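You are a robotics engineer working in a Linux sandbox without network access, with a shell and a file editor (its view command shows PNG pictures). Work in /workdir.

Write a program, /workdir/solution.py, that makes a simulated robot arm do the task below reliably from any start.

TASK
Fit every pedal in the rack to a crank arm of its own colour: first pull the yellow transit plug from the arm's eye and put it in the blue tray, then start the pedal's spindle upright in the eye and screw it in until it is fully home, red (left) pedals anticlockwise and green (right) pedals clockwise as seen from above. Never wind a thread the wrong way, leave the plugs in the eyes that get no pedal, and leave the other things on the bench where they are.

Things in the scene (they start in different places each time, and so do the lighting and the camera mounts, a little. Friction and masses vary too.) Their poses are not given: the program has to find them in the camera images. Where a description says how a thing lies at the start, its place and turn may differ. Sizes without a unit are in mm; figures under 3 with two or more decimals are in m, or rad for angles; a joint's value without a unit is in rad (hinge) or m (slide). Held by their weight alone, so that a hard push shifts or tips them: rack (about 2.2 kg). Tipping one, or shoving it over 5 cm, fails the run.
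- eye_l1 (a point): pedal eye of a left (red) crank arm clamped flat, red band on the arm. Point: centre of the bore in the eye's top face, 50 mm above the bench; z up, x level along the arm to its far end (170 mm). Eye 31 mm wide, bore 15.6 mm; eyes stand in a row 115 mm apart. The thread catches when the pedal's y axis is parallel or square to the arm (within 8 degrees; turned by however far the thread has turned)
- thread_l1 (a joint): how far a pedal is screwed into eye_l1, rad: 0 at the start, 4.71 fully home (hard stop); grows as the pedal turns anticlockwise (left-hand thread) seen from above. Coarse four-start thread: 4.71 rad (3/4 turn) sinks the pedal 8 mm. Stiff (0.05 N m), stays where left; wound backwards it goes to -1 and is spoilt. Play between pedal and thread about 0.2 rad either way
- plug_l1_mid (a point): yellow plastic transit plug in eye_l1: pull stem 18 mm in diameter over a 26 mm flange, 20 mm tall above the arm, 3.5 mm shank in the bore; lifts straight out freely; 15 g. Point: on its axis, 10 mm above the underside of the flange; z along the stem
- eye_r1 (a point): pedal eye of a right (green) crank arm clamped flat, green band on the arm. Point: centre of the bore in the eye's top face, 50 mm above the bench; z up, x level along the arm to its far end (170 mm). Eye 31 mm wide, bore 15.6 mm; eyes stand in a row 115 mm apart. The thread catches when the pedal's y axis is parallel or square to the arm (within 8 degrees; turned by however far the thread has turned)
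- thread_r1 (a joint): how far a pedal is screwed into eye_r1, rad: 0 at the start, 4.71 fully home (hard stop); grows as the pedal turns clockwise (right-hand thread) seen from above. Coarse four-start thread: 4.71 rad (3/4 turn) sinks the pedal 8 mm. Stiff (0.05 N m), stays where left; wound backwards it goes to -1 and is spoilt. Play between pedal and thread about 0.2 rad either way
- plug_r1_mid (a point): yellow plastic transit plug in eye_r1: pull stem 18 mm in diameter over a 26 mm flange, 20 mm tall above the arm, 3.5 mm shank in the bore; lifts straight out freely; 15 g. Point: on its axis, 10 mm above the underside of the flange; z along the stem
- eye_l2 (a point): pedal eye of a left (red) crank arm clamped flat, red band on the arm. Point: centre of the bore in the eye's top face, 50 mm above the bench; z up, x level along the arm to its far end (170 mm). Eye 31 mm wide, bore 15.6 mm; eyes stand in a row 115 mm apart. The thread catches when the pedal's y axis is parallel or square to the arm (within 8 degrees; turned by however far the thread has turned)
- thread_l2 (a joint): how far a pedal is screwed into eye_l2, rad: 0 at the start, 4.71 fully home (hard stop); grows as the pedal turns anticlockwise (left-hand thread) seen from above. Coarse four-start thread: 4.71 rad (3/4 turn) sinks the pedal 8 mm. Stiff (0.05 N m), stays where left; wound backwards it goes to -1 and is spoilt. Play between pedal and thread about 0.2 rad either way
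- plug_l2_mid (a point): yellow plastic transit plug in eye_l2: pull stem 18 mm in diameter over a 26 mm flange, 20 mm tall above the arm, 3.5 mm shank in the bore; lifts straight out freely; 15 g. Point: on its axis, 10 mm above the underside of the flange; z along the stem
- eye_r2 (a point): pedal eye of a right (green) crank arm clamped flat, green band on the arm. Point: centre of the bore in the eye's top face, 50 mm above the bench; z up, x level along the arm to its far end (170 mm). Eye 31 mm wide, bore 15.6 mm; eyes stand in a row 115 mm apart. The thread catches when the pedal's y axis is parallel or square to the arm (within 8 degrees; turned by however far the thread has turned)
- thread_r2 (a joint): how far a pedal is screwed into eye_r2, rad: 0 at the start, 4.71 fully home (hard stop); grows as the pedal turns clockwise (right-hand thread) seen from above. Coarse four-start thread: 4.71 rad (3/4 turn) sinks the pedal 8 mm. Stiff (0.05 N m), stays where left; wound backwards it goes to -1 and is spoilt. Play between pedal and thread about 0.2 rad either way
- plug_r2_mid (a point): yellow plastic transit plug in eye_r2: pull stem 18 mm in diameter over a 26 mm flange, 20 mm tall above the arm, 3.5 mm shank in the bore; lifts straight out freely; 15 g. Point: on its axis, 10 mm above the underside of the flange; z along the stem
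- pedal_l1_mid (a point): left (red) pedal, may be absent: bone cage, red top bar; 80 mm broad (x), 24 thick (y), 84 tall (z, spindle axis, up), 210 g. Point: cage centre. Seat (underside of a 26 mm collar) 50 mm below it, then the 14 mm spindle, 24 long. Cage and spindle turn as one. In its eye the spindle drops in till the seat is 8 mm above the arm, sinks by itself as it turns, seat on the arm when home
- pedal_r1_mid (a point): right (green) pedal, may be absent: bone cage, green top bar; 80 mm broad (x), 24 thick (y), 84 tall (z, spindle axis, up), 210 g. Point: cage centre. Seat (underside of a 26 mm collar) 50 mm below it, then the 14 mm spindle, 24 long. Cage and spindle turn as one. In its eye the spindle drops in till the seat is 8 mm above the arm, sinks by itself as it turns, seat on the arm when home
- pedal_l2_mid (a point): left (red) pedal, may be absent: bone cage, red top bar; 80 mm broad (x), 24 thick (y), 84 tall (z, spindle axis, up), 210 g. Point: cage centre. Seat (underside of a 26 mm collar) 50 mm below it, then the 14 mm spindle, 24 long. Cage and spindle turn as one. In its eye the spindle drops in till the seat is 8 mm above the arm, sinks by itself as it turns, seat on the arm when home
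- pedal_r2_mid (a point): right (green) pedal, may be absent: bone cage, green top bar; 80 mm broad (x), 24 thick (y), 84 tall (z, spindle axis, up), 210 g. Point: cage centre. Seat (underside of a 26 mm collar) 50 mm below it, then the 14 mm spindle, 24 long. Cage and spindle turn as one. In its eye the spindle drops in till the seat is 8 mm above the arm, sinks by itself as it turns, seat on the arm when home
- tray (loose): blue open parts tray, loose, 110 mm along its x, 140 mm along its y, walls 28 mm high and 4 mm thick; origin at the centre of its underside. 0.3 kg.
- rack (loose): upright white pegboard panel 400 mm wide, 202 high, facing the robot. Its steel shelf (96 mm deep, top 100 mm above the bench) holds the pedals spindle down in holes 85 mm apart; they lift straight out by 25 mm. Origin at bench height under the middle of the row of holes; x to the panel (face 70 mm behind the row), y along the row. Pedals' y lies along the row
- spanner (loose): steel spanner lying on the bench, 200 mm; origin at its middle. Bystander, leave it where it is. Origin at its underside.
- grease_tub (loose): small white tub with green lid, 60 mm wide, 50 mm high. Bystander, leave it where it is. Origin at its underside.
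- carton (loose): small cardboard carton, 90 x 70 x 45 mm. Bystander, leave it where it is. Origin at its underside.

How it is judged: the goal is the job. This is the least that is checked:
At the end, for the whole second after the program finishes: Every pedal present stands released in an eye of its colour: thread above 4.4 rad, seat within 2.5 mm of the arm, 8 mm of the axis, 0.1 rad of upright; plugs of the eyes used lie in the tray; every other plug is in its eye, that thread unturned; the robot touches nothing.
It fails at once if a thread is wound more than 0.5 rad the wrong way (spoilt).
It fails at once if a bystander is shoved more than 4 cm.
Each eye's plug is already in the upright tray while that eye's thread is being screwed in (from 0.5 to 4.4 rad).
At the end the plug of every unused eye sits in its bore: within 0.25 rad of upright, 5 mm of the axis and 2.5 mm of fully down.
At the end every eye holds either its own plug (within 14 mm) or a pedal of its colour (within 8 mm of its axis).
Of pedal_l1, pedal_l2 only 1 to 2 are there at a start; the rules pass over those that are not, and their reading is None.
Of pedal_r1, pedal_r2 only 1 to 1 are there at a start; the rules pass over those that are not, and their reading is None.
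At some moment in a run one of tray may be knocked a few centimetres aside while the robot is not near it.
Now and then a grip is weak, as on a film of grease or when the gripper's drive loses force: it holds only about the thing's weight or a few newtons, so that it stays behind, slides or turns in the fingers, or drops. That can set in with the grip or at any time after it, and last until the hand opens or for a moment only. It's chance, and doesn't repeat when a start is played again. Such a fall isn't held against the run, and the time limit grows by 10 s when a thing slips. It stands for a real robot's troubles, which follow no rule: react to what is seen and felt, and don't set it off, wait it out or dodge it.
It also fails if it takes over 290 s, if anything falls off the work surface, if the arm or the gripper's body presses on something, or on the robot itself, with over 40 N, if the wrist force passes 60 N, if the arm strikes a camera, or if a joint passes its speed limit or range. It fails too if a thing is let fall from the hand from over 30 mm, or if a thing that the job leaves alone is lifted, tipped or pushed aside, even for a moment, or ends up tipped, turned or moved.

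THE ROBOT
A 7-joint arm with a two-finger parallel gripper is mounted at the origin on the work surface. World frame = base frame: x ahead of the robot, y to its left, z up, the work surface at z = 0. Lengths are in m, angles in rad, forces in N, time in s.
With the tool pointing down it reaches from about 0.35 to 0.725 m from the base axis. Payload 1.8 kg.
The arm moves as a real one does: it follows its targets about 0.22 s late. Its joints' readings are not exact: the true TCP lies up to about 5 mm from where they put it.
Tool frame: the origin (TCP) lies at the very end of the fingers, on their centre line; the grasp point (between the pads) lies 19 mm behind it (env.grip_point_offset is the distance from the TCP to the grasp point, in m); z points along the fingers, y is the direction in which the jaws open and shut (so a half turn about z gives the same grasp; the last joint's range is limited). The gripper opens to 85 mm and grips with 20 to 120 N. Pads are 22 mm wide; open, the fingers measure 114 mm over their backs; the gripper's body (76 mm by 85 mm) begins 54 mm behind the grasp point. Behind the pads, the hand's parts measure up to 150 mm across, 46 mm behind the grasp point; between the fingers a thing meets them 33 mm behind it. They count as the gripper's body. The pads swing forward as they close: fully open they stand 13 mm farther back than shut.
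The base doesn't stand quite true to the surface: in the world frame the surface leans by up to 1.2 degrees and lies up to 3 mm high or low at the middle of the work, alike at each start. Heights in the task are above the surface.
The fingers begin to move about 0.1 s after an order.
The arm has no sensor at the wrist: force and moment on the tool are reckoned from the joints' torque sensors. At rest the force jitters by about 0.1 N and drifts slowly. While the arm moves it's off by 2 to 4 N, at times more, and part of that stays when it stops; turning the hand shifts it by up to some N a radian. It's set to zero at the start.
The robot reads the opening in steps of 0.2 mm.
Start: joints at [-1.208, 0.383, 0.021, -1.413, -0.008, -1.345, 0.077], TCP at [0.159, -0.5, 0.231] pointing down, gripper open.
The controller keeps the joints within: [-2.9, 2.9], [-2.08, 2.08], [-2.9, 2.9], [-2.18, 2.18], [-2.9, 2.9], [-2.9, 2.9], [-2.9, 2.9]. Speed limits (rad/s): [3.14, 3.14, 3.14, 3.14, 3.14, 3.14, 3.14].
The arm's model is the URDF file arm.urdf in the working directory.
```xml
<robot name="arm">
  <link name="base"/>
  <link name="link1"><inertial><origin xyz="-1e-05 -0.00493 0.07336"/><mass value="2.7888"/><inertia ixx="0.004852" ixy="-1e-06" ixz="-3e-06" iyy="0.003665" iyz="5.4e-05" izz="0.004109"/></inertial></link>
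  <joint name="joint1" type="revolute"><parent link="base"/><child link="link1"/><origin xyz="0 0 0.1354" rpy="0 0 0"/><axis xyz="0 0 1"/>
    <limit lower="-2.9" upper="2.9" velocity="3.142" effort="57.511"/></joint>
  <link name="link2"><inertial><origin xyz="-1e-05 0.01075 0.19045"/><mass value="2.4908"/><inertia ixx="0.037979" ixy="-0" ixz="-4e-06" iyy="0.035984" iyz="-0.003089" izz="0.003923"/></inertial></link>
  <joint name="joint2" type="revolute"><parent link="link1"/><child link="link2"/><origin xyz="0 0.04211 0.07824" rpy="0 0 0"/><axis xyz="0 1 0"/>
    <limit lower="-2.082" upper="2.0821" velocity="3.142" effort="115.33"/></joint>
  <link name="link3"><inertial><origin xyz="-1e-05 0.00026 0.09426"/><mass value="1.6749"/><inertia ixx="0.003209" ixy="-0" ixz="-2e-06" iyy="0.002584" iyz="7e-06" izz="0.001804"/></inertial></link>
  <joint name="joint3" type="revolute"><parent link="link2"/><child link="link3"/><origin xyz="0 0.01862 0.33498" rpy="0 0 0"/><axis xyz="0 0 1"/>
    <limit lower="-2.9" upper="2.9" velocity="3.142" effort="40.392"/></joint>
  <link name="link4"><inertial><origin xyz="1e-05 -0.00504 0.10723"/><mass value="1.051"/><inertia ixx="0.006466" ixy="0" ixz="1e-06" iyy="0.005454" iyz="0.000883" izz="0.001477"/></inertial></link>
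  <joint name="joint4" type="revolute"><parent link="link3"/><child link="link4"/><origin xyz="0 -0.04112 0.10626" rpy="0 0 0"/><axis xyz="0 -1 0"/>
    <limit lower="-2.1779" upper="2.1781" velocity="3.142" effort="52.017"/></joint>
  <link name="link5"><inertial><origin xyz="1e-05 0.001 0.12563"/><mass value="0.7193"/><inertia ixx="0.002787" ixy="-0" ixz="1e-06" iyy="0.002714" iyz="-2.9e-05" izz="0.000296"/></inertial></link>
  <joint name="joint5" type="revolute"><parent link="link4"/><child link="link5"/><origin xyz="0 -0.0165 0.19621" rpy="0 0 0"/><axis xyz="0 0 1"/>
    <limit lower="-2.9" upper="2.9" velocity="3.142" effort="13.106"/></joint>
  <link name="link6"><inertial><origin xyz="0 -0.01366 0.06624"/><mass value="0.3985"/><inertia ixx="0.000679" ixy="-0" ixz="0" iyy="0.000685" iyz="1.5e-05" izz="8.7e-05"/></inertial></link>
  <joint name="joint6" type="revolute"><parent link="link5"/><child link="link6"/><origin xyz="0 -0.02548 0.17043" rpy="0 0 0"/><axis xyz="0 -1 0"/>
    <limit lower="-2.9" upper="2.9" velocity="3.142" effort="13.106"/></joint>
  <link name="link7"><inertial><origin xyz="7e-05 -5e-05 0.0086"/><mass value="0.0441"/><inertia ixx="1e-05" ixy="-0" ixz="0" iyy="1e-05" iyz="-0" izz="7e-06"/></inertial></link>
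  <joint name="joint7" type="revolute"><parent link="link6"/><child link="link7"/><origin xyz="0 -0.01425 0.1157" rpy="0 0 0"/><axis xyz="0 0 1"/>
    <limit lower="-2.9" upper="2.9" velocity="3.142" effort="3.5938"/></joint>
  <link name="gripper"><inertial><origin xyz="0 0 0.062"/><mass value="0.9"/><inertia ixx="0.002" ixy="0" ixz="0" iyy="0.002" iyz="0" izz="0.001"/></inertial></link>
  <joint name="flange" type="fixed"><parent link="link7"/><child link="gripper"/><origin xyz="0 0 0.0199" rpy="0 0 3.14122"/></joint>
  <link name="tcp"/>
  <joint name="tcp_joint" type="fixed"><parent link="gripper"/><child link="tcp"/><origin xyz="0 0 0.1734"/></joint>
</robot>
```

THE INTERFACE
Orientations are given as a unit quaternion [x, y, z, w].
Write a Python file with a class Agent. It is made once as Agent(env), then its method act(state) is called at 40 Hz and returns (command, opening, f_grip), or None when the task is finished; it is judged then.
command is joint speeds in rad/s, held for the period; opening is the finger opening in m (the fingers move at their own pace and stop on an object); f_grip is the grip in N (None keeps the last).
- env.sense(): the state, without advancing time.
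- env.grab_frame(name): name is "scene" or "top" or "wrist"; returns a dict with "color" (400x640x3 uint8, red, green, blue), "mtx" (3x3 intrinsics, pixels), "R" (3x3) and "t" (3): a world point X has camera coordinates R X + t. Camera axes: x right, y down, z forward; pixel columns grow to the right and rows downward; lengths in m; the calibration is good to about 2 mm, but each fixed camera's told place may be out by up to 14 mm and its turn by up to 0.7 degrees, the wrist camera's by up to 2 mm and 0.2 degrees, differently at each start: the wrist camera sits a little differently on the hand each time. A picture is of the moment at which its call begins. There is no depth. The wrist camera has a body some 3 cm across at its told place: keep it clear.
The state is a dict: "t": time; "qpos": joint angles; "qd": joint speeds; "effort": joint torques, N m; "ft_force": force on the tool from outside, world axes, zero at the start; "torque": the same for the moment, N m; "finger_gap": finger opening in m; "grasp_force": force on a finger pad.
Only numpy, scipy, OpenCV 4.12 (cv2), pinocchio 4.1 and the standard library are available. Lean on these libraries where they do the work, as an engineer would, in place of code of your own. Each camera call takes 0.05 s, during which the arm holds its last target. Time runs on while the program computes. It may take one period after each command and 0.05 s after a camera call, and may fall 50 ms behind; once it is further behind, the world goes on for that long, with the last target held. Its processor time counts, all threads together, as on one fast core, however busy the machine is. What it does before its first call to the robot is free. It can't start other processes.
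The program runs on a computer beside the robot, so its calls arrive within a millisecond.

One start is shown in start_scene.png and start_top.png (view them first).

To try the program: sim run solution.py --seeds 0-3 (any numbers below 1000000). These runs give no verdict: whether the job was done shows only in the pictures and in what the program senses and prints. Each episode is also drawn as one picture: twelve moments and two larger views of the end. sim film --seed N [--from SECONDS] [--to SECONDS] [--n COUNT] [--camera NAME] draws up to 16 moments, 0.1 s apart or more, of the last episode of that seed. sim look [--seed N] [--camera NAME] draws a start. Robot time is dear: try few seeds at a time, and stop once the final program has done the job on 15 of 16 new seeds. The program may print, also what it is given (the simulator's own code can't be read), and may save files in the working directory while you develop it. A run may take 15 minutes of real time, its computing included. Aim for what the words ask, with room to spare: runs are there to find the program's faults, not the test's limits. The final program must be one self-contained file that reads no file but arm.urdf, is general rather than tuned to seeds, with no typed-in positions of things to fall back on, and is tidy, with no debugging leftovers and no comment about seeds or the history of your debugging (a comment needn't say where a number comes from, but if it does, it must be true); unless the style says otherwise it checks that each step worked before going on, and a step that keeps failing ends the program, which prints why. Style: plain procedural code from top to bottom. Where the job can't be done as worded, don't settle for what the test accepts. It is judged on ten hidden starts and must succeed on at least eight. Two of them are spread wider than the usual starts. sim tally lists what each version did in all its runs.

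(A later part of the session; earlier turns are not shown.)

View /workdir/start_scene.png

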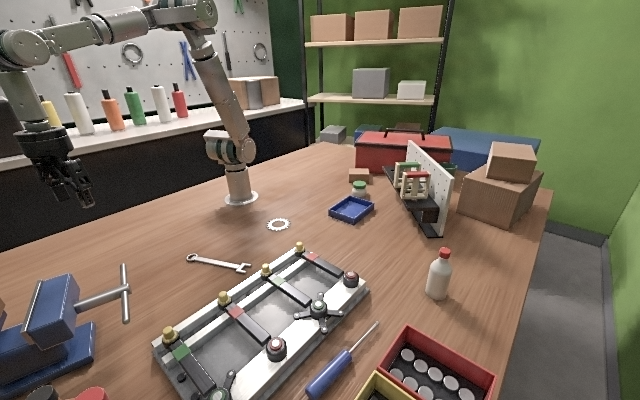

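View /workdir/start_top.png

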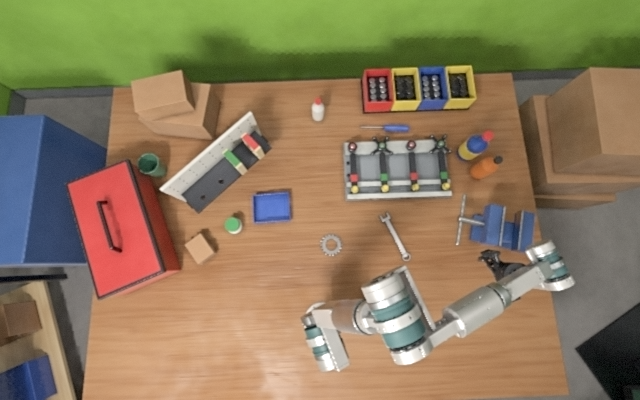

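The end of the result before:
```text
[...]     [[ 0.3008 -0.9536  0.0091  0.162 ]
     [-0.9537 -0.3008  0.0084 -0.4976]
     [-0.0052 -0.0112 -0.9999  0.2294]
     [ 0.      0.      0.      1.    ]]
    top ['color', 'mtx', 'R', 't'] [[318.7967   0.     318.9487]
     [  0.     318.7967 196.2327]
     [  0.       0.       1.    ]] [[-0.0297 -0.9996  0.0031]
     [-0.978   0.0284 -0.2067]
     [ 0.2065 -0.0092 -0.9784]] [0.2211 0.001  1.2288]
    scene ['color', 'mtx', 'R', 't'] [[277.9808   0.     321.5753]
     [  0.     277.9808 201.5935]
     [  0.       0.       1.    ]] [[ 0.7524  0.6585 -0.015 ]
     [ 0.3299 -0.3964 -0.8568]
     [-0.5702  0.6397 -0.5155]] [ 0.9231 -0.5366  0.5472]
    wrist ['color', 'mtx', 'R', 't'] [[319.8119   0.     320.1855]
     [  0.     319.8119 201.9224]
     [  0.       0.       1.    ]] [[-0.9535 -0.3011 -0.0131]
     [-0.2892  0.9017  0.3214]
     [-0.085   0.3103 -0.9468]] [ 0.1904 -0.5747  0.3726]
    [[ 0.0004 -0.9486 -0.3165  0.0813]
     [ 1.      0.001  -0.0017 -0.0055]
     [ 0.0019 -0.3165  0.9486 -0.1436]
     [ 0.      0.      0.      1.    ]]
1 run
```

```bash
cd /workdir; cat > dev/bp.py <<'E'
import pickle,numpy as np,cv2
F=pickle.load(open('dev/p0.pkl','rb')); f=F['top']
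def bp(u,v,z):
    c=-f['R'].T@f['t']; d=f['R'].T@np.linalg.solve(f['mtx'],[u,v,1]); return (c+d*(z-c[2])/d[2]).round(3)
for p in [(355,187,.06),(384,187,.06),(412,186,.06),(441,186,.06),(187,184,.192),(212,172,.192),(309,210,.02)]: print(bp(*p))
im=f['color'][60:280,130:490,::-1]
cv2.imwrite('m.png',cv2.resize(im,None,fx=4,fy=4,interpolation=cv2.INTER_CUBIC))
E
python3 dev/bp.py
```

View /workdir/m.png

```text
[ 0.499 -0.147  0.06 ]
[ 0.496 -0.256  0.06 ]
[ 0.497 -0.362  0.06 ]
[ 0.494 -0.472  0.06 ]
[0.495 0.431 0.192]
[0.534 0.35  0.192]
[0.423 0.029 0.02 ]
```

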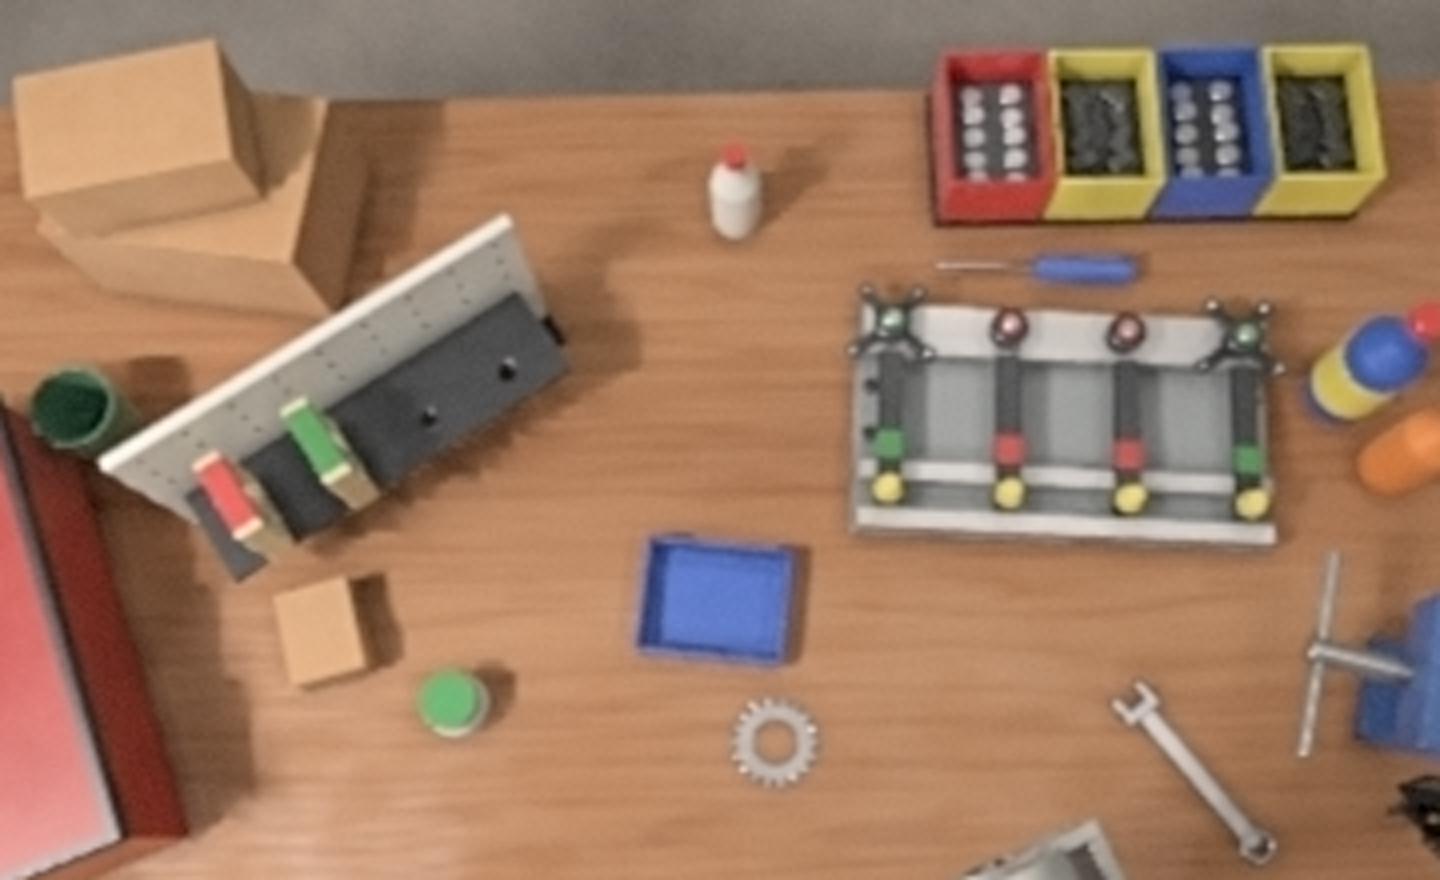

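```bash
cd /workdir; cat > probe1.py <<'E'
import numpy as np, pinocchio as pin, pickle
from scipy.spatial.transform import Rotation as Rot
np.set_printoptions(precision=4,suppress=True)
DT=.025
M=pin.buildModelFromUrdf('arm.urdf'); D=M.createData(); TCP=M.getFrameId('tcp')
def fk(q):
    pin.framesForwardKinematics(M,D,q); return D.oMf[TCP].copy()
def down(yaw): return Rot.from_euler('z',yaw).as_matrix()@np.diag([1.,-1,-1])
def ik(p,R,q):
    q=q.copy()
    for _ in range(30):
        T=fk(q); e=np.r_[p-T.translation,pin.log3(R@T.rotation.T)]
        if np.linalg.norm(e)<1e-6: break
        J=pin.computeFrameJacobian(M,D,q,TCP,pin.LOCAL_WORLD_ALIGNED); J[:,2]=0
        q+=J.T@np.linalg.solve(J@J.T+1e-6*np.eye(6),e)
    return q
class Agent:
    def __init__(s,env):
        s.env=env; s.g=s.run(); s.log=[]; s.fr=[]; s.open=.085; s.f=20
    def act(s,st):
        s.st=st
        q=next(s.g,None)
        if q is None:
            pickle.dump((s.log,s.fr),open('dev/p1.pkl','wb')); return None
        v=(q-s.q)/DT; s.q=q; s.log.append((st,q,s.open))
        return v,s.open,s.f
    def move(s,p,yaw,T):
        p0=s.p;y0=s.yaw;n=int(T/DT);p=np.array(p)
        for i in range(1,n+1):
            u=i/n;u=u**3*(10-15*u+6*u*u)
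            yield ik(p0+(p-p0)*u,down(y0+(yaw-y0)*u),s.q)
        s.p=p;s.yaw=yaw
    def wait(s,T):
        for i in range(int(T/DT)): yield s.q
    def snap(s):
        yield from s.wait(.7)
        f=s.env.grab_frame('wrist'); s.fr.append((f,s.st,s.q))
        T=fk(s.st['qpos']).homogeneous
        C=np.eye(4);C[:3,:3]=f['R'].T;C[:3,3]=-f['R'].T@f['t'];X=np.linalg.inv(T)@C
        print(len(s.fr)-1,X[:3,3],Rot.from_matrix(X[:3,:3]).as_rotvec(),s.st['qpos']-s.q,s.st['ft_force'],s.q)
        yield s.q
    def run(s):
        s.q=s.st['qpos'].copy();T=fk(s.q);s.p=T.translation.copy();s.yaw=np.arctan2(T.rotation[1,0],T.rotation[0,0])
        yield from s.snap()
        yield from s.move([.3,-.42,.3],-.8,1.2)
        yield from s.move([.5,-.31,.22],0,1.5); yield from s.snap()
        yield from s.move([.497,-.252,.10],0,1.2); yield from s.snap()
        for y in [1.5,-1.5,-2.9]:
            yield from s.move([.497,-.252,.10],y,2); yield from s.snap()
        yield from s.move([.497,-.252,.10],0,2.2); yield from s.snap()
        s.open=0.024; yield from s.snap()
        s.open=0.0; yield from s.snap()
        s.open=.085
        yield from s.move([.42,.03,.18],0,1.5); yield from s.snap()
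        yield from s.move([.5,.2,.33],0.5,1.5)
        yield from s.move([.53,.3,.33],0.5,1); yield from s.snap()
        yield from s.move([.534,.35,.23],0.5,1); yield from s.snap()
        yield from s.move([.534,.35,.23],2.0,1.5); yield from s.snap()
        yield from s.move([.534,.35,.23],3.2,1.5); yield from s.snap()
E
sim run probe1.py --seeds 0
python3 -c "
import pickle,cv2,numpy as np
l,fr=pickle.load(open('dev/p1.pkl','rb'))
I=[f[0]['color'][:,:,::-1] for f in fr[1:]]
I+=[I[0]*0]*(12-len(I))
cv2.imwrite('m.png',np.vstack([np.hstack(I[k:k+3]) for k in range(0,12,3)]))"
```

View /workdir/m.png

```text
seed 0: ran (31.85 s)
  peaks (forces smoothed over 0.04 s; joint_speed as a share of its limit): {'wrist_N': 1.85, 'joint_speed': 0.88}
  printed:
    0 [ 0.0814 -0.0048 -0.1438] [-0.2532 -0.2518  1.5555] [ 0.0001  0.      0.0002 -0.      0.002   0.     -0.    ] [ 0.019  -0.8446 -0.0046] [-1.2105  0.3833  0.0255 -1.4173  0.002  -1.3455  0.0783]
    1 [ 0.0814 -0.0048 -0.1438] [-0.2532 -0.2518  1.5555] [ 0.0017 -0.0002 -0.0052  0.0037 -0.0113 -0.0001 -0.0017] [-6.7958 -1.8814 -0.4083] [-0.5077  0.5337  0.0255 -1.2121 -0.0132 -1.396  -0.483 ]
    2 [ 0.0814 -0.0048 -0.1438] [-0.2532 -0.2518  1.5555] [ 0.0028 -0.0001 -0.0047  0.0039 -0.0102  0.0005 -0.0016] [-4.9606 -2.5912  0.0507] [-0.4204  0.5585  0.0255 -1.5197 -0.0155 -1.0637 -0.3908]
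    3 [ 0.0814 -0.0048 -0.1438] [-0.2532 -0.2518  1.5556] [ 0.0029 -0.     -0.0047  0.0038 -0.0102  0.0006 -0.0015] [-2.147  -7.5702  0.5017] [-0.4204  0.5585  0.0255 -1.5197 -0.0155 -1.0637 -1.8908]
    4 [ 0.0814 -0.0048 -0.1438] [-0.2532 -0.2518  1.5555] [ 0.0029 -0.     -0.0047  0.0038 -0.0102  0.0006 -0.0004] [0.5388 0.0769 0.2951] [-0.4204  0.5585  0.0255 -1.5197 -0.0155 -1.0637  1.1092]
    5 [ 0.0814 -0.0048 -0.1438] [-0.2532 -0.2518  1.5555] [ 0.0029 -0.     -0.0047  0.0038 -0.01    0.0006 -0.0016] [ 2.3561 -5.3747  0.1369] [-0.4204  0.5585  0.0255 -1.5197 -0.0155 -1.0637  2.5092]
    6 [ 0.0814 -0.0048 -0.1437] [-0.2532 -0.2518  1.5555] [ 0.0029 -0.0001 -0.0047  0.0038 -0.01    0.0006 -0.0026] [-4.9553 -1.6307 -0.6107] [-0.4204  0.5585  0.0255 -1.5197 -0.0155 -1.0637 -0.3908]
    7 [ 0.0814 -0.0048 -0.1438] [-0.2532 -0.2518  1.5555] [ 0.0029 -0.     -0.0047  0.0038 -0.0101  0.0006 -0.0017] [-5.2616 -1.6149 -0.87  ] [-0.4204  0.5585  0.0255 -1.5197 -0.0155 -1.0637 -0.3908]
    8 [ 0.0814 -0.0048 -0.1438] [-0.2532 -0.2518  1.5555] [ 0.0029 -0.     -0.0047  0.0038 -0.01    0.0006 -0.0016] [-5.1708 -1.7092 -0.9213] [-0.4204  0.5585  0.0255 -1.5197 -0.0155 -1.0637 -0.3908]
    9 [ 0.0814 -0.0048 -0.1438] [-0.2532 -0.2518  1.5555] [ 0.0024  0.0001 -0.005   0.0037 -0.0099  0.0006 -0.0006] [-3.7041 -2.9172 -1.345 ] [ 0.1367  0.1972  0.0255 -1.8163 -0.0055 -1.1282  0.1645]
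    10 [ 0.0814 -0.0048 -0.1438] [-0.2532 -0.2518  1.5556] [ 0.0025 -0.0002 -0.0046  0.0036 -0.0102 -0.001  -0.0016] [-5.7889 -5.1592 -1.2566] [ 0.5639  0.5873  0.0255 -0.8224 -0.0143 -1.7321  0.0832]
    11 [ 0.0814 -0.0049 -0.1438] [-0.2532 -0.2518  1.5555] [ 0.0028 -0.0002 -0.0047  0.0039 -0.0103  0.0005 -0.0016] [-5.5288 -4.389   0.8124] [ 0.6254  0.6584  0.0255 -0.9747 -0.0157 -1.5087  0.1469]
    12 [ 0.0814 -0.0049 -0.1438] [-0.2532 -0.2518  1.5555] [ 0.0029 -0.     -0.0051  0.0038 -0.0102  0.0006 -0.0024] [-1.6493 -7.9965 -0.1985] [ 0.6254  0.6584  0.0255 -0.9747 -0.0157 -1.5087 -1.3531]
    13 [ 0.0814 -0.0048 -0.1438] [-0.2532 -0.2518  1.5555] [ 0.0029 -0.0001 -0.0051  0.0038 -0.01    0.0006 -0.0014] [ 3.1894 -5.1376 -0.6992] [ 0.6254  0.6584  0.0255 -0.9747 -0.0157 -1.5087 -2.5531]
seed 0 drawn, picture: /workdir/pics/film_2_0.png
1 run
```

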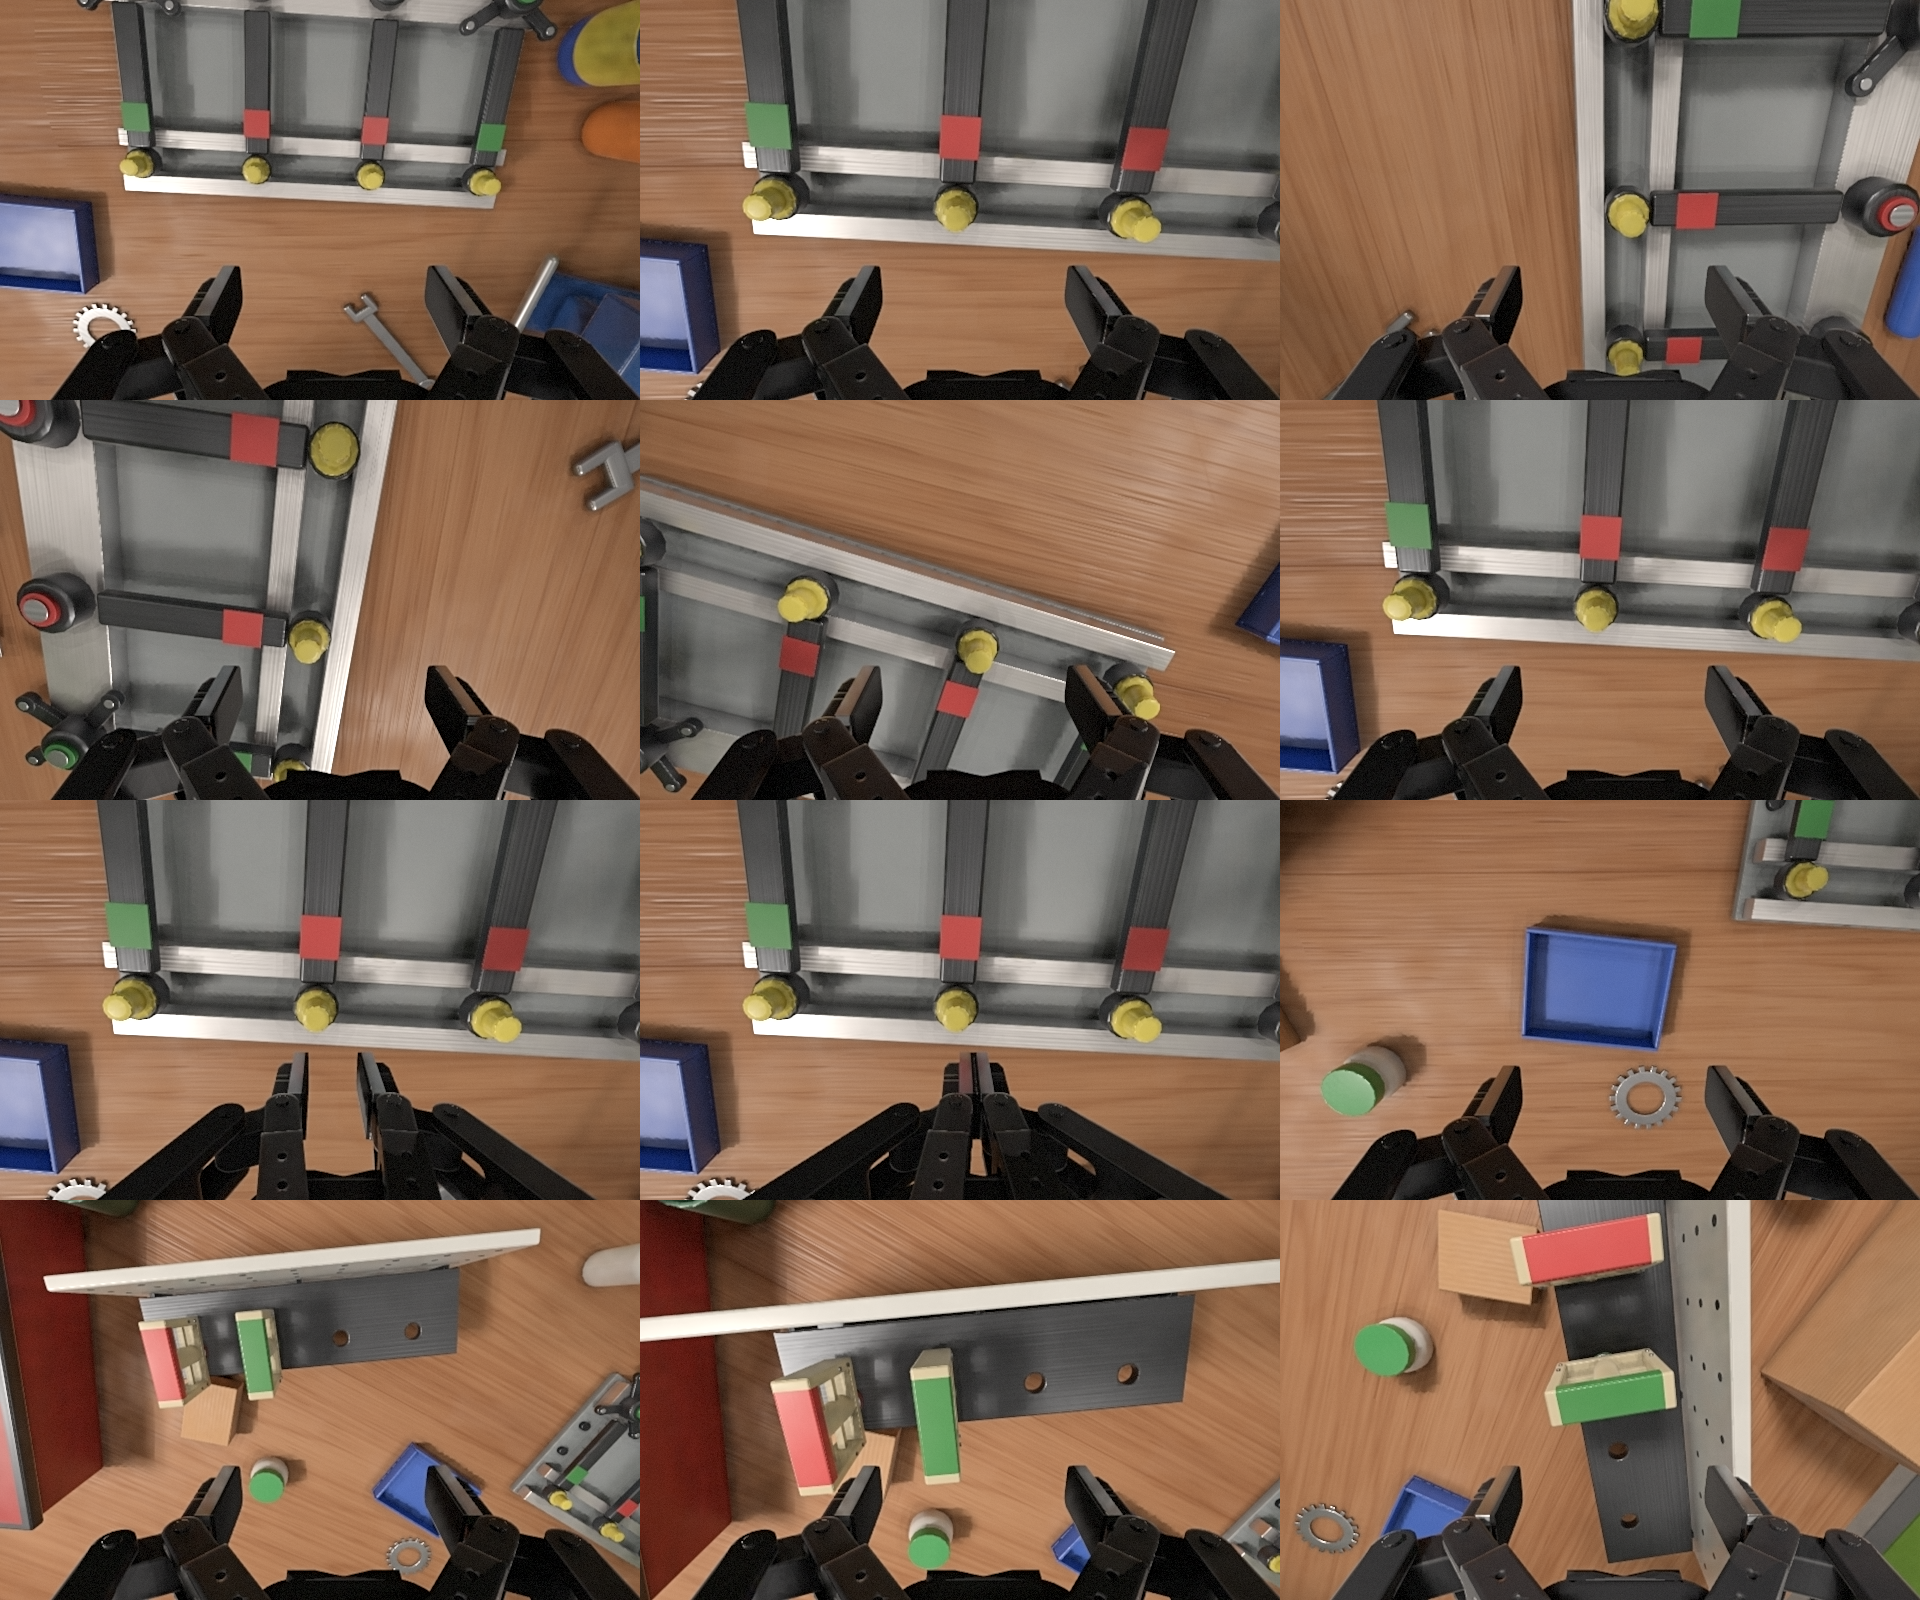

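```bash
cd /workdir; cat > dev/plot.py <<'E'
import cv2,numpy as np
COL=[(0,0,220),(0,150,0),(220,0,0),(0,150,200),(200,0,200),(200,200,0),(0,0,0)]
def plot(t,panels,fn='m.png',W=1700,H=230):
    out=[];t=np.array(t)
    for name,Y in panels:
        Y=np.array(Y,float).reshape(len(t),-1);im=np.full((H,W,3),255,np.uint8)
        lo,hi=np.nanmin(Y),np.nanmax(Y);hi+=1e-9
        X=(70+(t-t[0])/(t[-1]-t[0])*(W-80)).astype(int)
        for v in np.linspace(lo,hi,5):
            y=int(H-15-(v-lo)/(hi-lo)*(H-30));cv2.line(im,(70,y),(W,y),(220,220,220));cv2.putText(im,'%.4g'%v,(0,y),0,.4,(0,0,0))
        for tt in np.linspace(t[0],t[-1],15):
            x=int(70+(tt-t[0])/(t[-1]-t[0])*(W-80));cv2.line(im,(x,0),(x,H),(230,230,230));cv2.putText(im,'%.1f'%tt,(x-10,H-2),0,.4,(0,0,0))
        for k in range(Y.shape[1]):
            cv2.polylines(im,[np.c_[X,(H-15-(Y[:,k]-lo)/(hi-lo)*(H-30))].astype(np.int32)],False,COL[k],1,cv2.LINE_AA)
        cv2.putText(im,name,(80,14),0,.55,(0,0,0));out.append(im)
    cv2.imwrite(fn,np.vstack(out))
E
python3 -c "
import pickle,sys,numpy as np;sys.path.append('dev');from plot import *
np.set_printoptions(precision=5,suppress=True,linewidth=200)
l,fr=pickle.load(open('dev/p1.pkl','rb'))
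t=[a[0]['t'] for a in l];q=np.array([a[0]['qpos'] for a in l]);c=np.array([a[1] for a in l])
for i in range(0,45,2):print(t[i],q[i]-c[i])
plot(t,[('q-c',np.clip(q-c,-.012,.012)),('q',q),('F',[a[0]['ft_force'] for a in l]),('T',[a[0]['torque'] for a in l]),('e7',[a[0]['effort'][6] for a in l]),('gap',[a[0]['finger_gap'] for a in l])])
"
```

View /workdir/m.png

```text
0.0 [0. 0. 0. 0. 0. 0. 0.]
0.05 [ 0.00011  0.00003  0.0001  -0.00001  0.00113  0.00003 -0.00002]
0.1 [ 0.00019  0.00002  0.00021 -0.00001  0.00274  0.00002 -0.00001]
0.15 [ 0.00009  0.00002  0.00009 -0.00002  0.00119  0.00003 -0.00001]
0.2 [ 0.00002  0.00001  0.00002  0.00001  0.00014  0.00003 -0.00001]
0.25 [ 0.00013  0.00003  0.00014 -0.00002  0.00185  0.00001 -0.00001]
0.3 [ 0.00018  0.00003  0.00019 -0.00001  0.00231  0.00002 -0.00001]
0.35 [ 0.00006  0.00001  0.00005 -0.00001  0.0007   0.00002 -0.00001]
0.4 [ 0.00005  0.00001  0.00004 -0.00001  0.00065  0.00002 -0.00001]
0.45 [ 0.00016  0.00003  0.00018 -0.00002  0.00211  0.00002 -0.00001]
0.5 [ 0.00014  0.00002  0.00015 -0.00001  0.00184  0.00003 -0.00001]
0.55 [ 0.00003  0.00001  0.00002 -0.       0.00054  0.00002 -0.00001]
0.6 [ 0.00008  0.00002  0.00009 -0.00001  0.0011   0.00002 -0.00001]
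0.65 [ 0.00016  0.00002  0.00018 -0.00002  0.00218  0.00002 -0.     ]
0.75 [-0.0067   0.00361  0.00004  0.00646  0.01234 -0.00718 -0.00941]
0.8 [-0.00734  0.00385  0.00013  0.00635  0.01329 -0.00684 -0.00904]
0.85 [-0.00915  0.00428  0.00012  0.00596  0.01214 -0.00561 -0.00711]
0.9 [-0.0124   0.00495  0.00004  0.00532  0.00548 -0.00206 -0.00287]
0.95 [-0.0181   0.00658 -0.00055  0.00404  0.00146  0.00317  0.0025 ]
1.0 [-0.02601  0.00903 -0.00123  0.00206 -0.00086  0.00908  0.00873]
1.05 [-0.03585  0.01194 -0.002   -0.00084 -0.00353  0.01626  0.01626]
1.1 [-0.04707  0.01489 -0.00284 -0.00486 -0.00609  0.02476  0.0235 ]
1.15 [-0.05883  0.01745 -0.00354 -0.01026 -0.00757  0.03276  0.03008]
```

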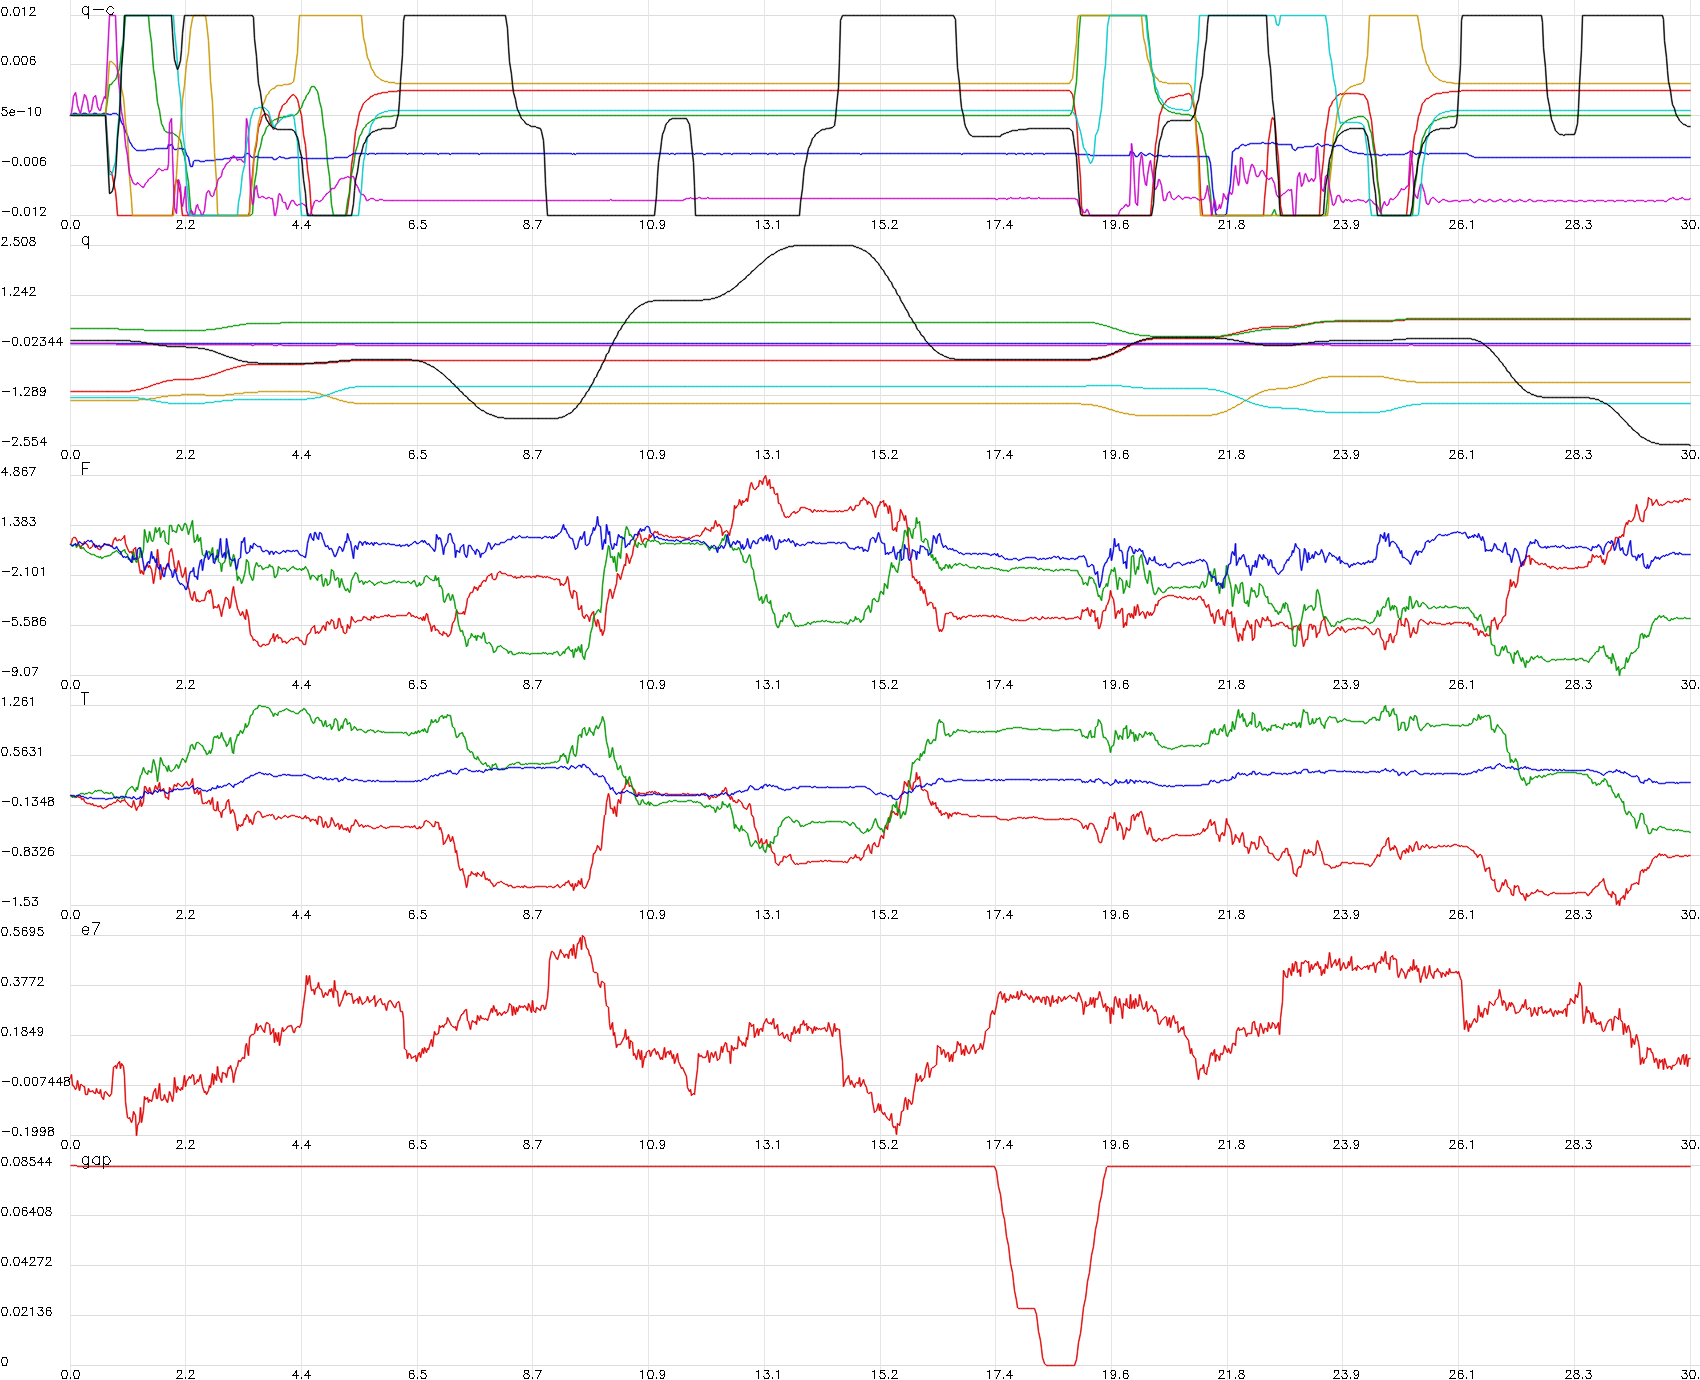

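```bash
cd /workdir; python3 -c "
import pickle,cv2,numpy as np
l,fr=pickle.load(open('dev/p1.pkl','rb'))
def z(i,x,y,w=160,h=140,s=5): return cv2.resize(fr[i][0]['color'][y:y+h,x:x+w,::-1],(800,700),interpolation=cv2.INTER_NEAREST)
cv2.imwrite('m.png',np.vstack([np.hstack([z(2,240,105),z(2,70,95)]),np.hstack([z(11,115,130,200,175),z(12,250,100,160,140)])]))
"
```

View /workdir/m.png

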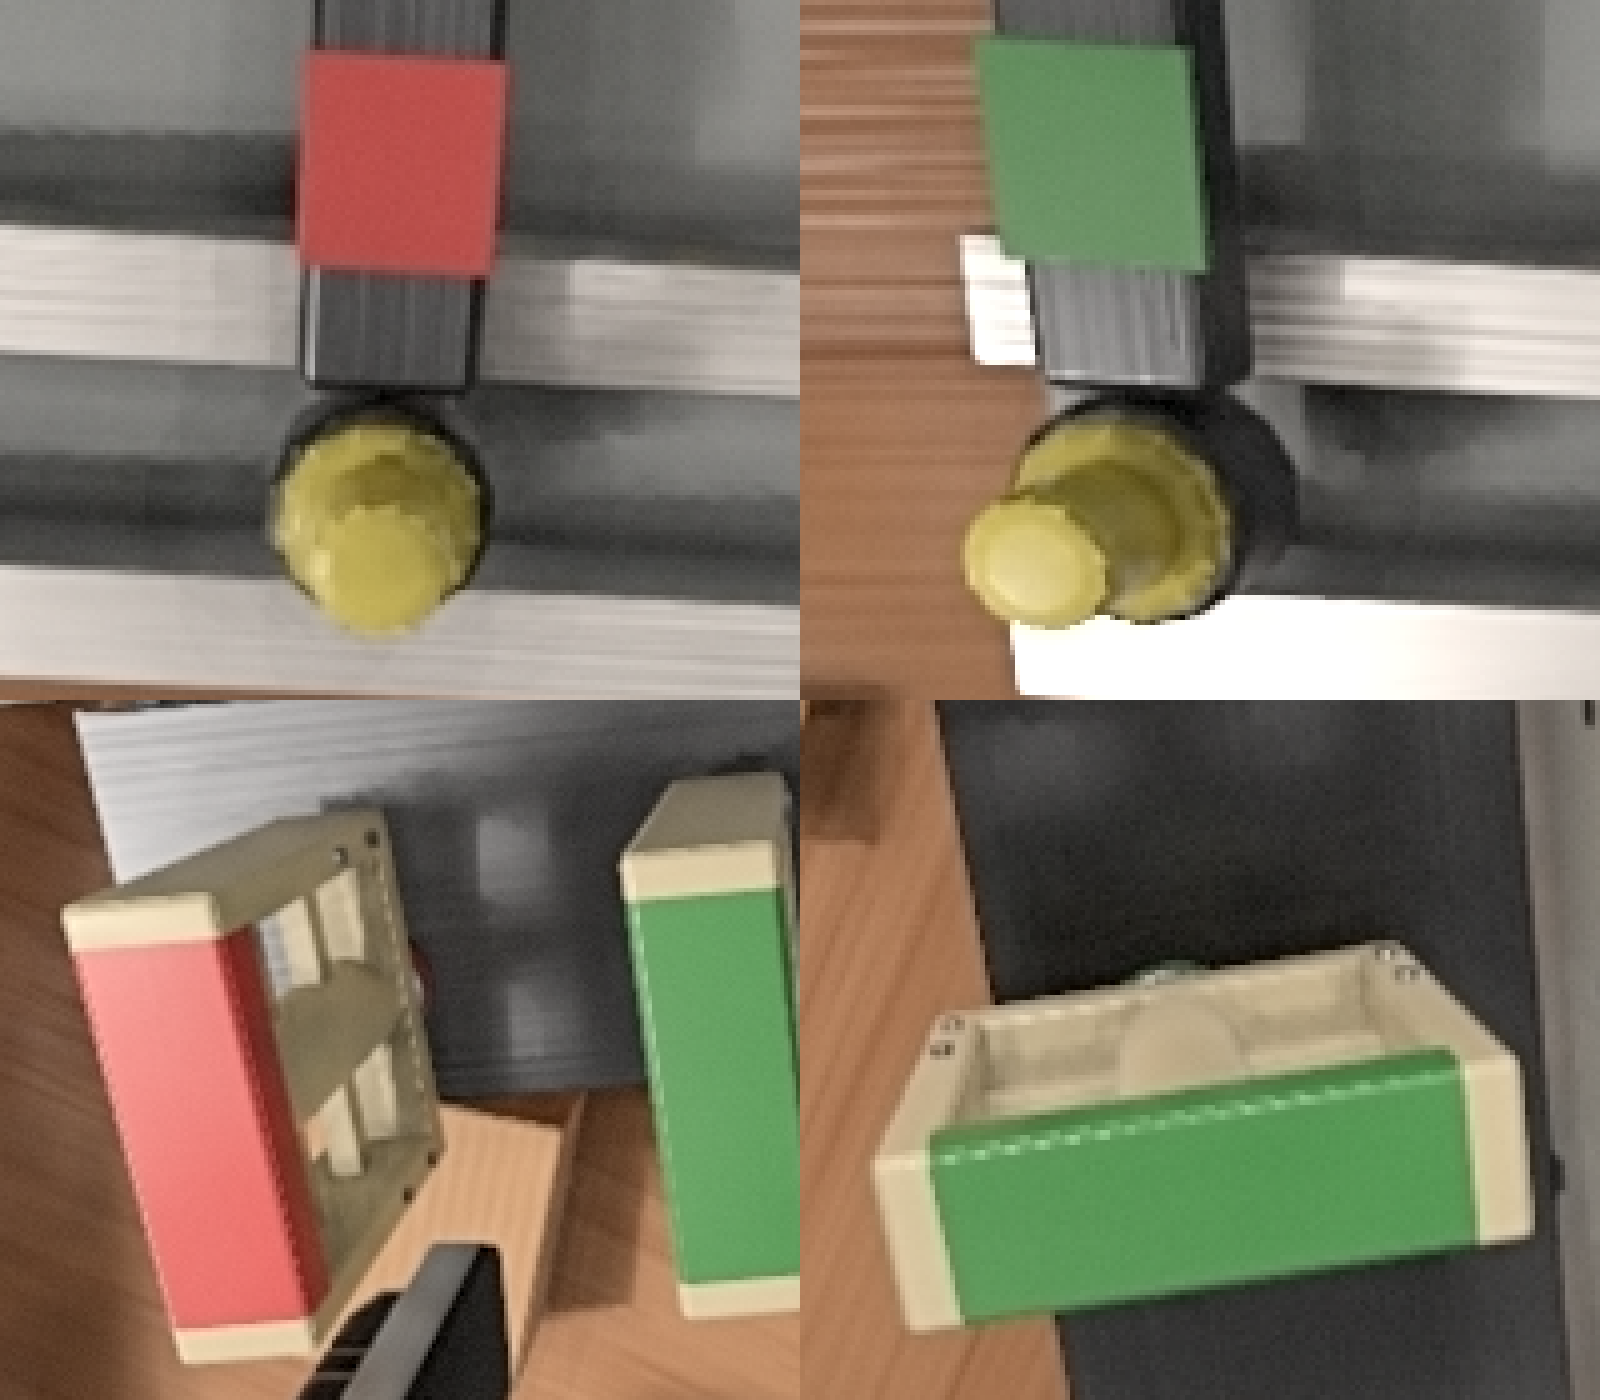

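```bash
cd /workdir; cat > dev/ba.py <<'E'
import pickle,numpy as np,cv2,pinocchio as pin,time
from scipy.optimize import least_squares
from scipy.ndimage import map_coordinates
np.set_printoptions(precision=4,suppress=True,linewidth=200)
M=pin.buildModelFromUrdf('arm.urdf'); D=M.createData(); TCP=M.getFrameId('tcp')
def fk(q):
    pin.framesForwardKinematics(M,D,q); return D.oMf[TCP].homogeneous.copy()
def X(p,r=(0,0,0)):
    T=np.eye(4);T[:3,:3]=pin.exp3(np.array(r,float));T[:3,3]=p;return T
def mask(im,c):
    h,s,v=cv2.split(cv2.cvtColor(im,cv2.COLOR_RGB2HSV))
    if c=='red': m=((h<=5)|(h>=172))&(s>90)&(v>50)
    if c=='green': m=(h>45)&(h<80)&(s>60)&(v>40)
    if c=='yellow': m=(h>22)&(h<36)&(s>95)&(v>60)
    return cv2.morphologyEx(m.astype(np.uint8),cv2.MORPH_OPEN,np.ones((3,3)))
def outlines(im,c):
    out=[]
    for k in cv2.findContours(mask(im,c),cv2.RETR_EXTERNAL,cv2.CHAIN_APPROX_NONE)[0]:
        if cv2.contourArea(k)<100: continue
        p=k[:,0].astype(float)
        if p.min()<4 or p[:,0].max()>635 or p[:,1].max()>395: continue
        t=np.roll(p,-3,0)-np.roll(p,3,0); n=np.c_[-t[:,1],t[:,0]]; n/=np.linalg.norm(n,axis=1)[:,None]+1e-9
        s=np.linspace(-2,3,21); S=p[:,None]+s[None,:,None]*n[:,None]
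        C=cv2.remap(im.astype(np.float32),S[...,0].astype(np.float32),S[...,1].astype(np.float32),cv2.INTER_LINEAR)
        d=C[:,0]-C[:,-1]; a=np.einsum('nsc,nc->ns',C-C[:,-1:],d)/(np.sum(d*d,1)[:,None]+1e-6)
        off=s[0]+np.trapezoid(np.clip(a,0,1),s,axis=1)
        out.append((p+off[:,None]*n)[::3])
    return out
def proj(K,Tc,P):
    Q=(P-Tc[:3,3])@Tc[:3,:3]; return Q[:,:2]/Q[:,2:]*[K[0,0],K[1,1]]+K[:2,2]
def dist(uv,pts):
    H=uv[cv2.convexHull(uv.astype(np.float32),returnPoints=False)[:,0]]
    e=np.roll(H,-1,0)-H; n=np.c_[e[:,1],-e[:,0]]; n/=np.linalg.norm(n,axis=1)[:,None]
    return (pts@n.T-np.sum(n*H,1)).max(1)
def box(x0,x1,y,z0,z1): return np.array([[a,b,c] for a in(x0,x1) for b in(-y,y) for c in (z0,z1)])
A=np.linspace(0,2*np.pi,24,endpoint=False)
def ring(r,z): return np.c_[r*np.cos(A),r*np.sin(A),A*0+z]
l,fr=pickle.load(open('dev/p1.pkl','rb'))
f,st,_=fr[0];C=np.eye(4);C[:3,:3]=f['R'].T;C[:3,3]=-f['R'].T@f['t'];HE=np.linalg.inv(fk(st['qpos']))@C;K0=f['mtx']
names=dict(dq=(np.zeros(7),.005),he=(np.zeros(3),.0015),hr=(np.zeros(3),.002),k=(np.zeros(3),[.005,2,2]),k1=(np.zeros(1),.02),pl=(np.zeros(3),[.003,.012,.012]),fx=(np.array([.497,-.317,-.02]),1),
 band=(np.array([.032,.06,.0125,.001]),.01),plug=(np.array([.003,.013,.009]),.002),p0=(np.array([.495,.431,.55]),1),p1=(np.array([.534,.35,.55]),1),bar=(np.array([.033,.012,.01,.192]),[.005,.002,.005,.001]),dil=(np.zeros(1),.5))
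x0=np.concatenate([v[0] for v in names.values()]);sg=np.concatenate([v[1]*np.ones(len(v[0])) for v in names.values()])
def un(x):
    o={};i=0
    for k,v in names.items(): o[k]=x[i:i+len(v[0])];i+=len(v[0])
    return o
def models(o):
    B=X([.5,0,o['pl'][0]],[*o['pl'][1:],0])@X([-.5,0,0]);R=[]
    tr=lambda T,P:P@T[:3,:3].T+T[:3,3]
    for i,c in enumerate(['green','red','red','green']):
        E=B@X([*o['fx'][:2],.05],[0,0,o['fx'][2]])@X([0,(i-1.5)*.115,0]);b=o['band'];p=o['plug']
        R.append((c,tr(E,box(b[0],b[1],b[2],b[3],b[3]))));R.append(('yellow',tr(E,np.r_[ring(p[1],0),ring(p[1],p[0]),ring(p[2],.02)])))
    b=o['bar']
    for k,c in(('p0','red'),('p1','green')): R.append((c,tr(B@X([*o[k][:2],b[3]],[0,0,o[k][2]]),box(-b[0],b[0],b[1],-b[2],0))))
    return R
def cam(o,q):
    K=K0.copy();K[0,0]*=1+o['k'][0];K[1,1]=K[0,0];K[:2,2]+=o['k'][1:];return K,fk(q+o['dq'])@X(o['he'])@HE@X([0,0,0],o['hr'])
obs=[];o=un(x0);Ms=models(o)
for i in [1,2,3,4,5,6,10,11,12,13]:
    f,st,_=fr[i];K,T=cam(o,st['qpos'])
    for c in['red','green','yellow']:
        for p in outlines(f['color'],c):
            for j,(cc,P) in enumerate(Ms):
                if cc==c and np.linalg.norm(proj(K,T,P).mean(0)-p.mean(0))<25: obs.append((i,j,p))
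def res(x,rep=False):
    o=un(x);Ms=models(o);cs={i:cam(o,fr[i][1]['qpos']) for i in {a[0] for a in obs}};r=[]
    for i,j,p in obs:
        u=(p-K0[:2,2])/320;p=K0[:2,2]+320*u*(1+o['k1']*np.sum(u*u,1)[:,None])
        d=dist(proj(*cs[i],Ms[j][1]),p)-o['dil'];r.append(d)
        if rep: print(i,j,Ms[j][0],len(p),'%.2f %.2f'%(np.median(d),np.median(abs(d))),(np.c_[p-p.mean(0)].T@d/np.abs(p-p.mean(0)).sum(0)).round(2))
    return np.r_[np.concatenate(r),(x-x0)/sg]
t=time.time();s=least_squares(res,x0,x_scale=np.minimum(sg,.01),loss='soft_l1',f_scale=.5);print(time.time()-t,s.nfev);res(s.x,True)
sd=un(np.sqrt(np.diag(np.linalg.inv(s.jac.T@s.jac))))
for k,v in un(s.x).items():print(k,v,sd[k])
E
python3 dev/ba.py
```

```text
2.3482279777526855 35
1 2 red 33 -0.14 0.18 [-0.08  0.08]
1 4 red 35 -0.03 0.21 [-0.14 -0.05]
1 0 green 33 -0.12 0.18 [0.08 0.14]
1 6 green 33 -0.32 0.33 [ 0.15 -0.  ]
1 1 yellow 28 0.24 0.40 [0.04 0.19]
1 3 yellow 27 0.25 0.36 [-0.13  0.53]
1 5 yellow 26 0.12 0.27 [-0.13  0.6 ]
1 7 yellow 27 0.05 0.38 [0.07 0.03]
2 2 red 52 0.15 0.25 [-0.1   0.12]
2 4 red 54 -0.12 0.16 [-0.07  0.12]
2 3 yellow 45 0.05 0.40 [ 0.02 -0.05]
3 2 red 39 0.29 0.29 [ 0.04 -0.22]
3 4 red 50 0.13 0.20 [0.04 0.06]
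3 3 yellow 40 -0.36 0.55 [ 0.32 -1.76]
4 4 red 48 -0.04 0.16 [-0.  -0.1]
4 2 red 63 -0.10 0.17 [ 0.05 -0.  ]
4 6 green 17 0.06 0.44 [ 1.73 -1.46]
4 7 yellow 26 -0.64 0.87 [-0.91 -2.55]
4 5 yellow 40 0.28 0.42 [-0.31 -0.28]
5 4 red 40 -0.01 0.22 [-0.15  0.11]
5 2 red 45 0.11 0.17 [-0.07  0.03]
5 7 yellow 39 -0.34 0.49 [ 0.7  -0.17]
6 2 red 53 0.20 0.28 [-0.04  0.12]
6 4 red 54 -0.12 0.19 [-0.    0.05]
6 3 yellow 46 -0.01 0.40 [ 0.09 -0.05]
10 8 red 65 0.23 0.31 [-0.07 -0.23]
10 6 green 18 0.21 0.27 [-0.06  0.06]
10 9 green 61 0.04 0.29 [-0.37 -0.2 ]
10 5 yellow 21 -0.24 0.25 [ 0.03 -0.11]
10 7 yellow 20 -0.20 0.33 [-0.01 -0.01]
11 8 red 87 -0.07 0.29 [-0.1  -0.19]
dq [-0.      0.0005 -0.0001 -0.0028  0.0001  0.0023  0.0044] [0.005  0.004  0.0039 0.0035 0.0016 0.0022 0.004 ]
he [ 0.0004 -0.002  -0.0001] [0.0005 0.0006 0.0014]
hr [0.0023 0.0021 0.0012] [0.0017 0.0018 0.0037]
k [-0.0038 -0.4484 -0.0193] [0.0025 0.7802 0.849 ]
k1 [-0.0041] [0.0035]
pl [-0.0004 -0.0039  0.012 ] [0.002  0.0018 0.0076]
fx [ 0.5056 -0.305  -0.0614] [0.0019 0.0033 0.006 ]
band [ 0.0318  0.0581  0.0124 -0.0026] [0.0002 0.0002 0.0001 0.0005]
plug [0.0002 0.0129 0.007 ] [0.001  0.0002 0.0002]
p0 [0.4813 0.4355 0.5656] [0.0029 0.0027 0.0081]
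p1 [0.5276 0.3657 0.5758] [0.0026 0.003  0.0116]
bar [0.0322 0.012  0.006  0.1919] [0.0003 0.0003 0.0013 0.001 ]
dil [0.0805] [0.1638]
```

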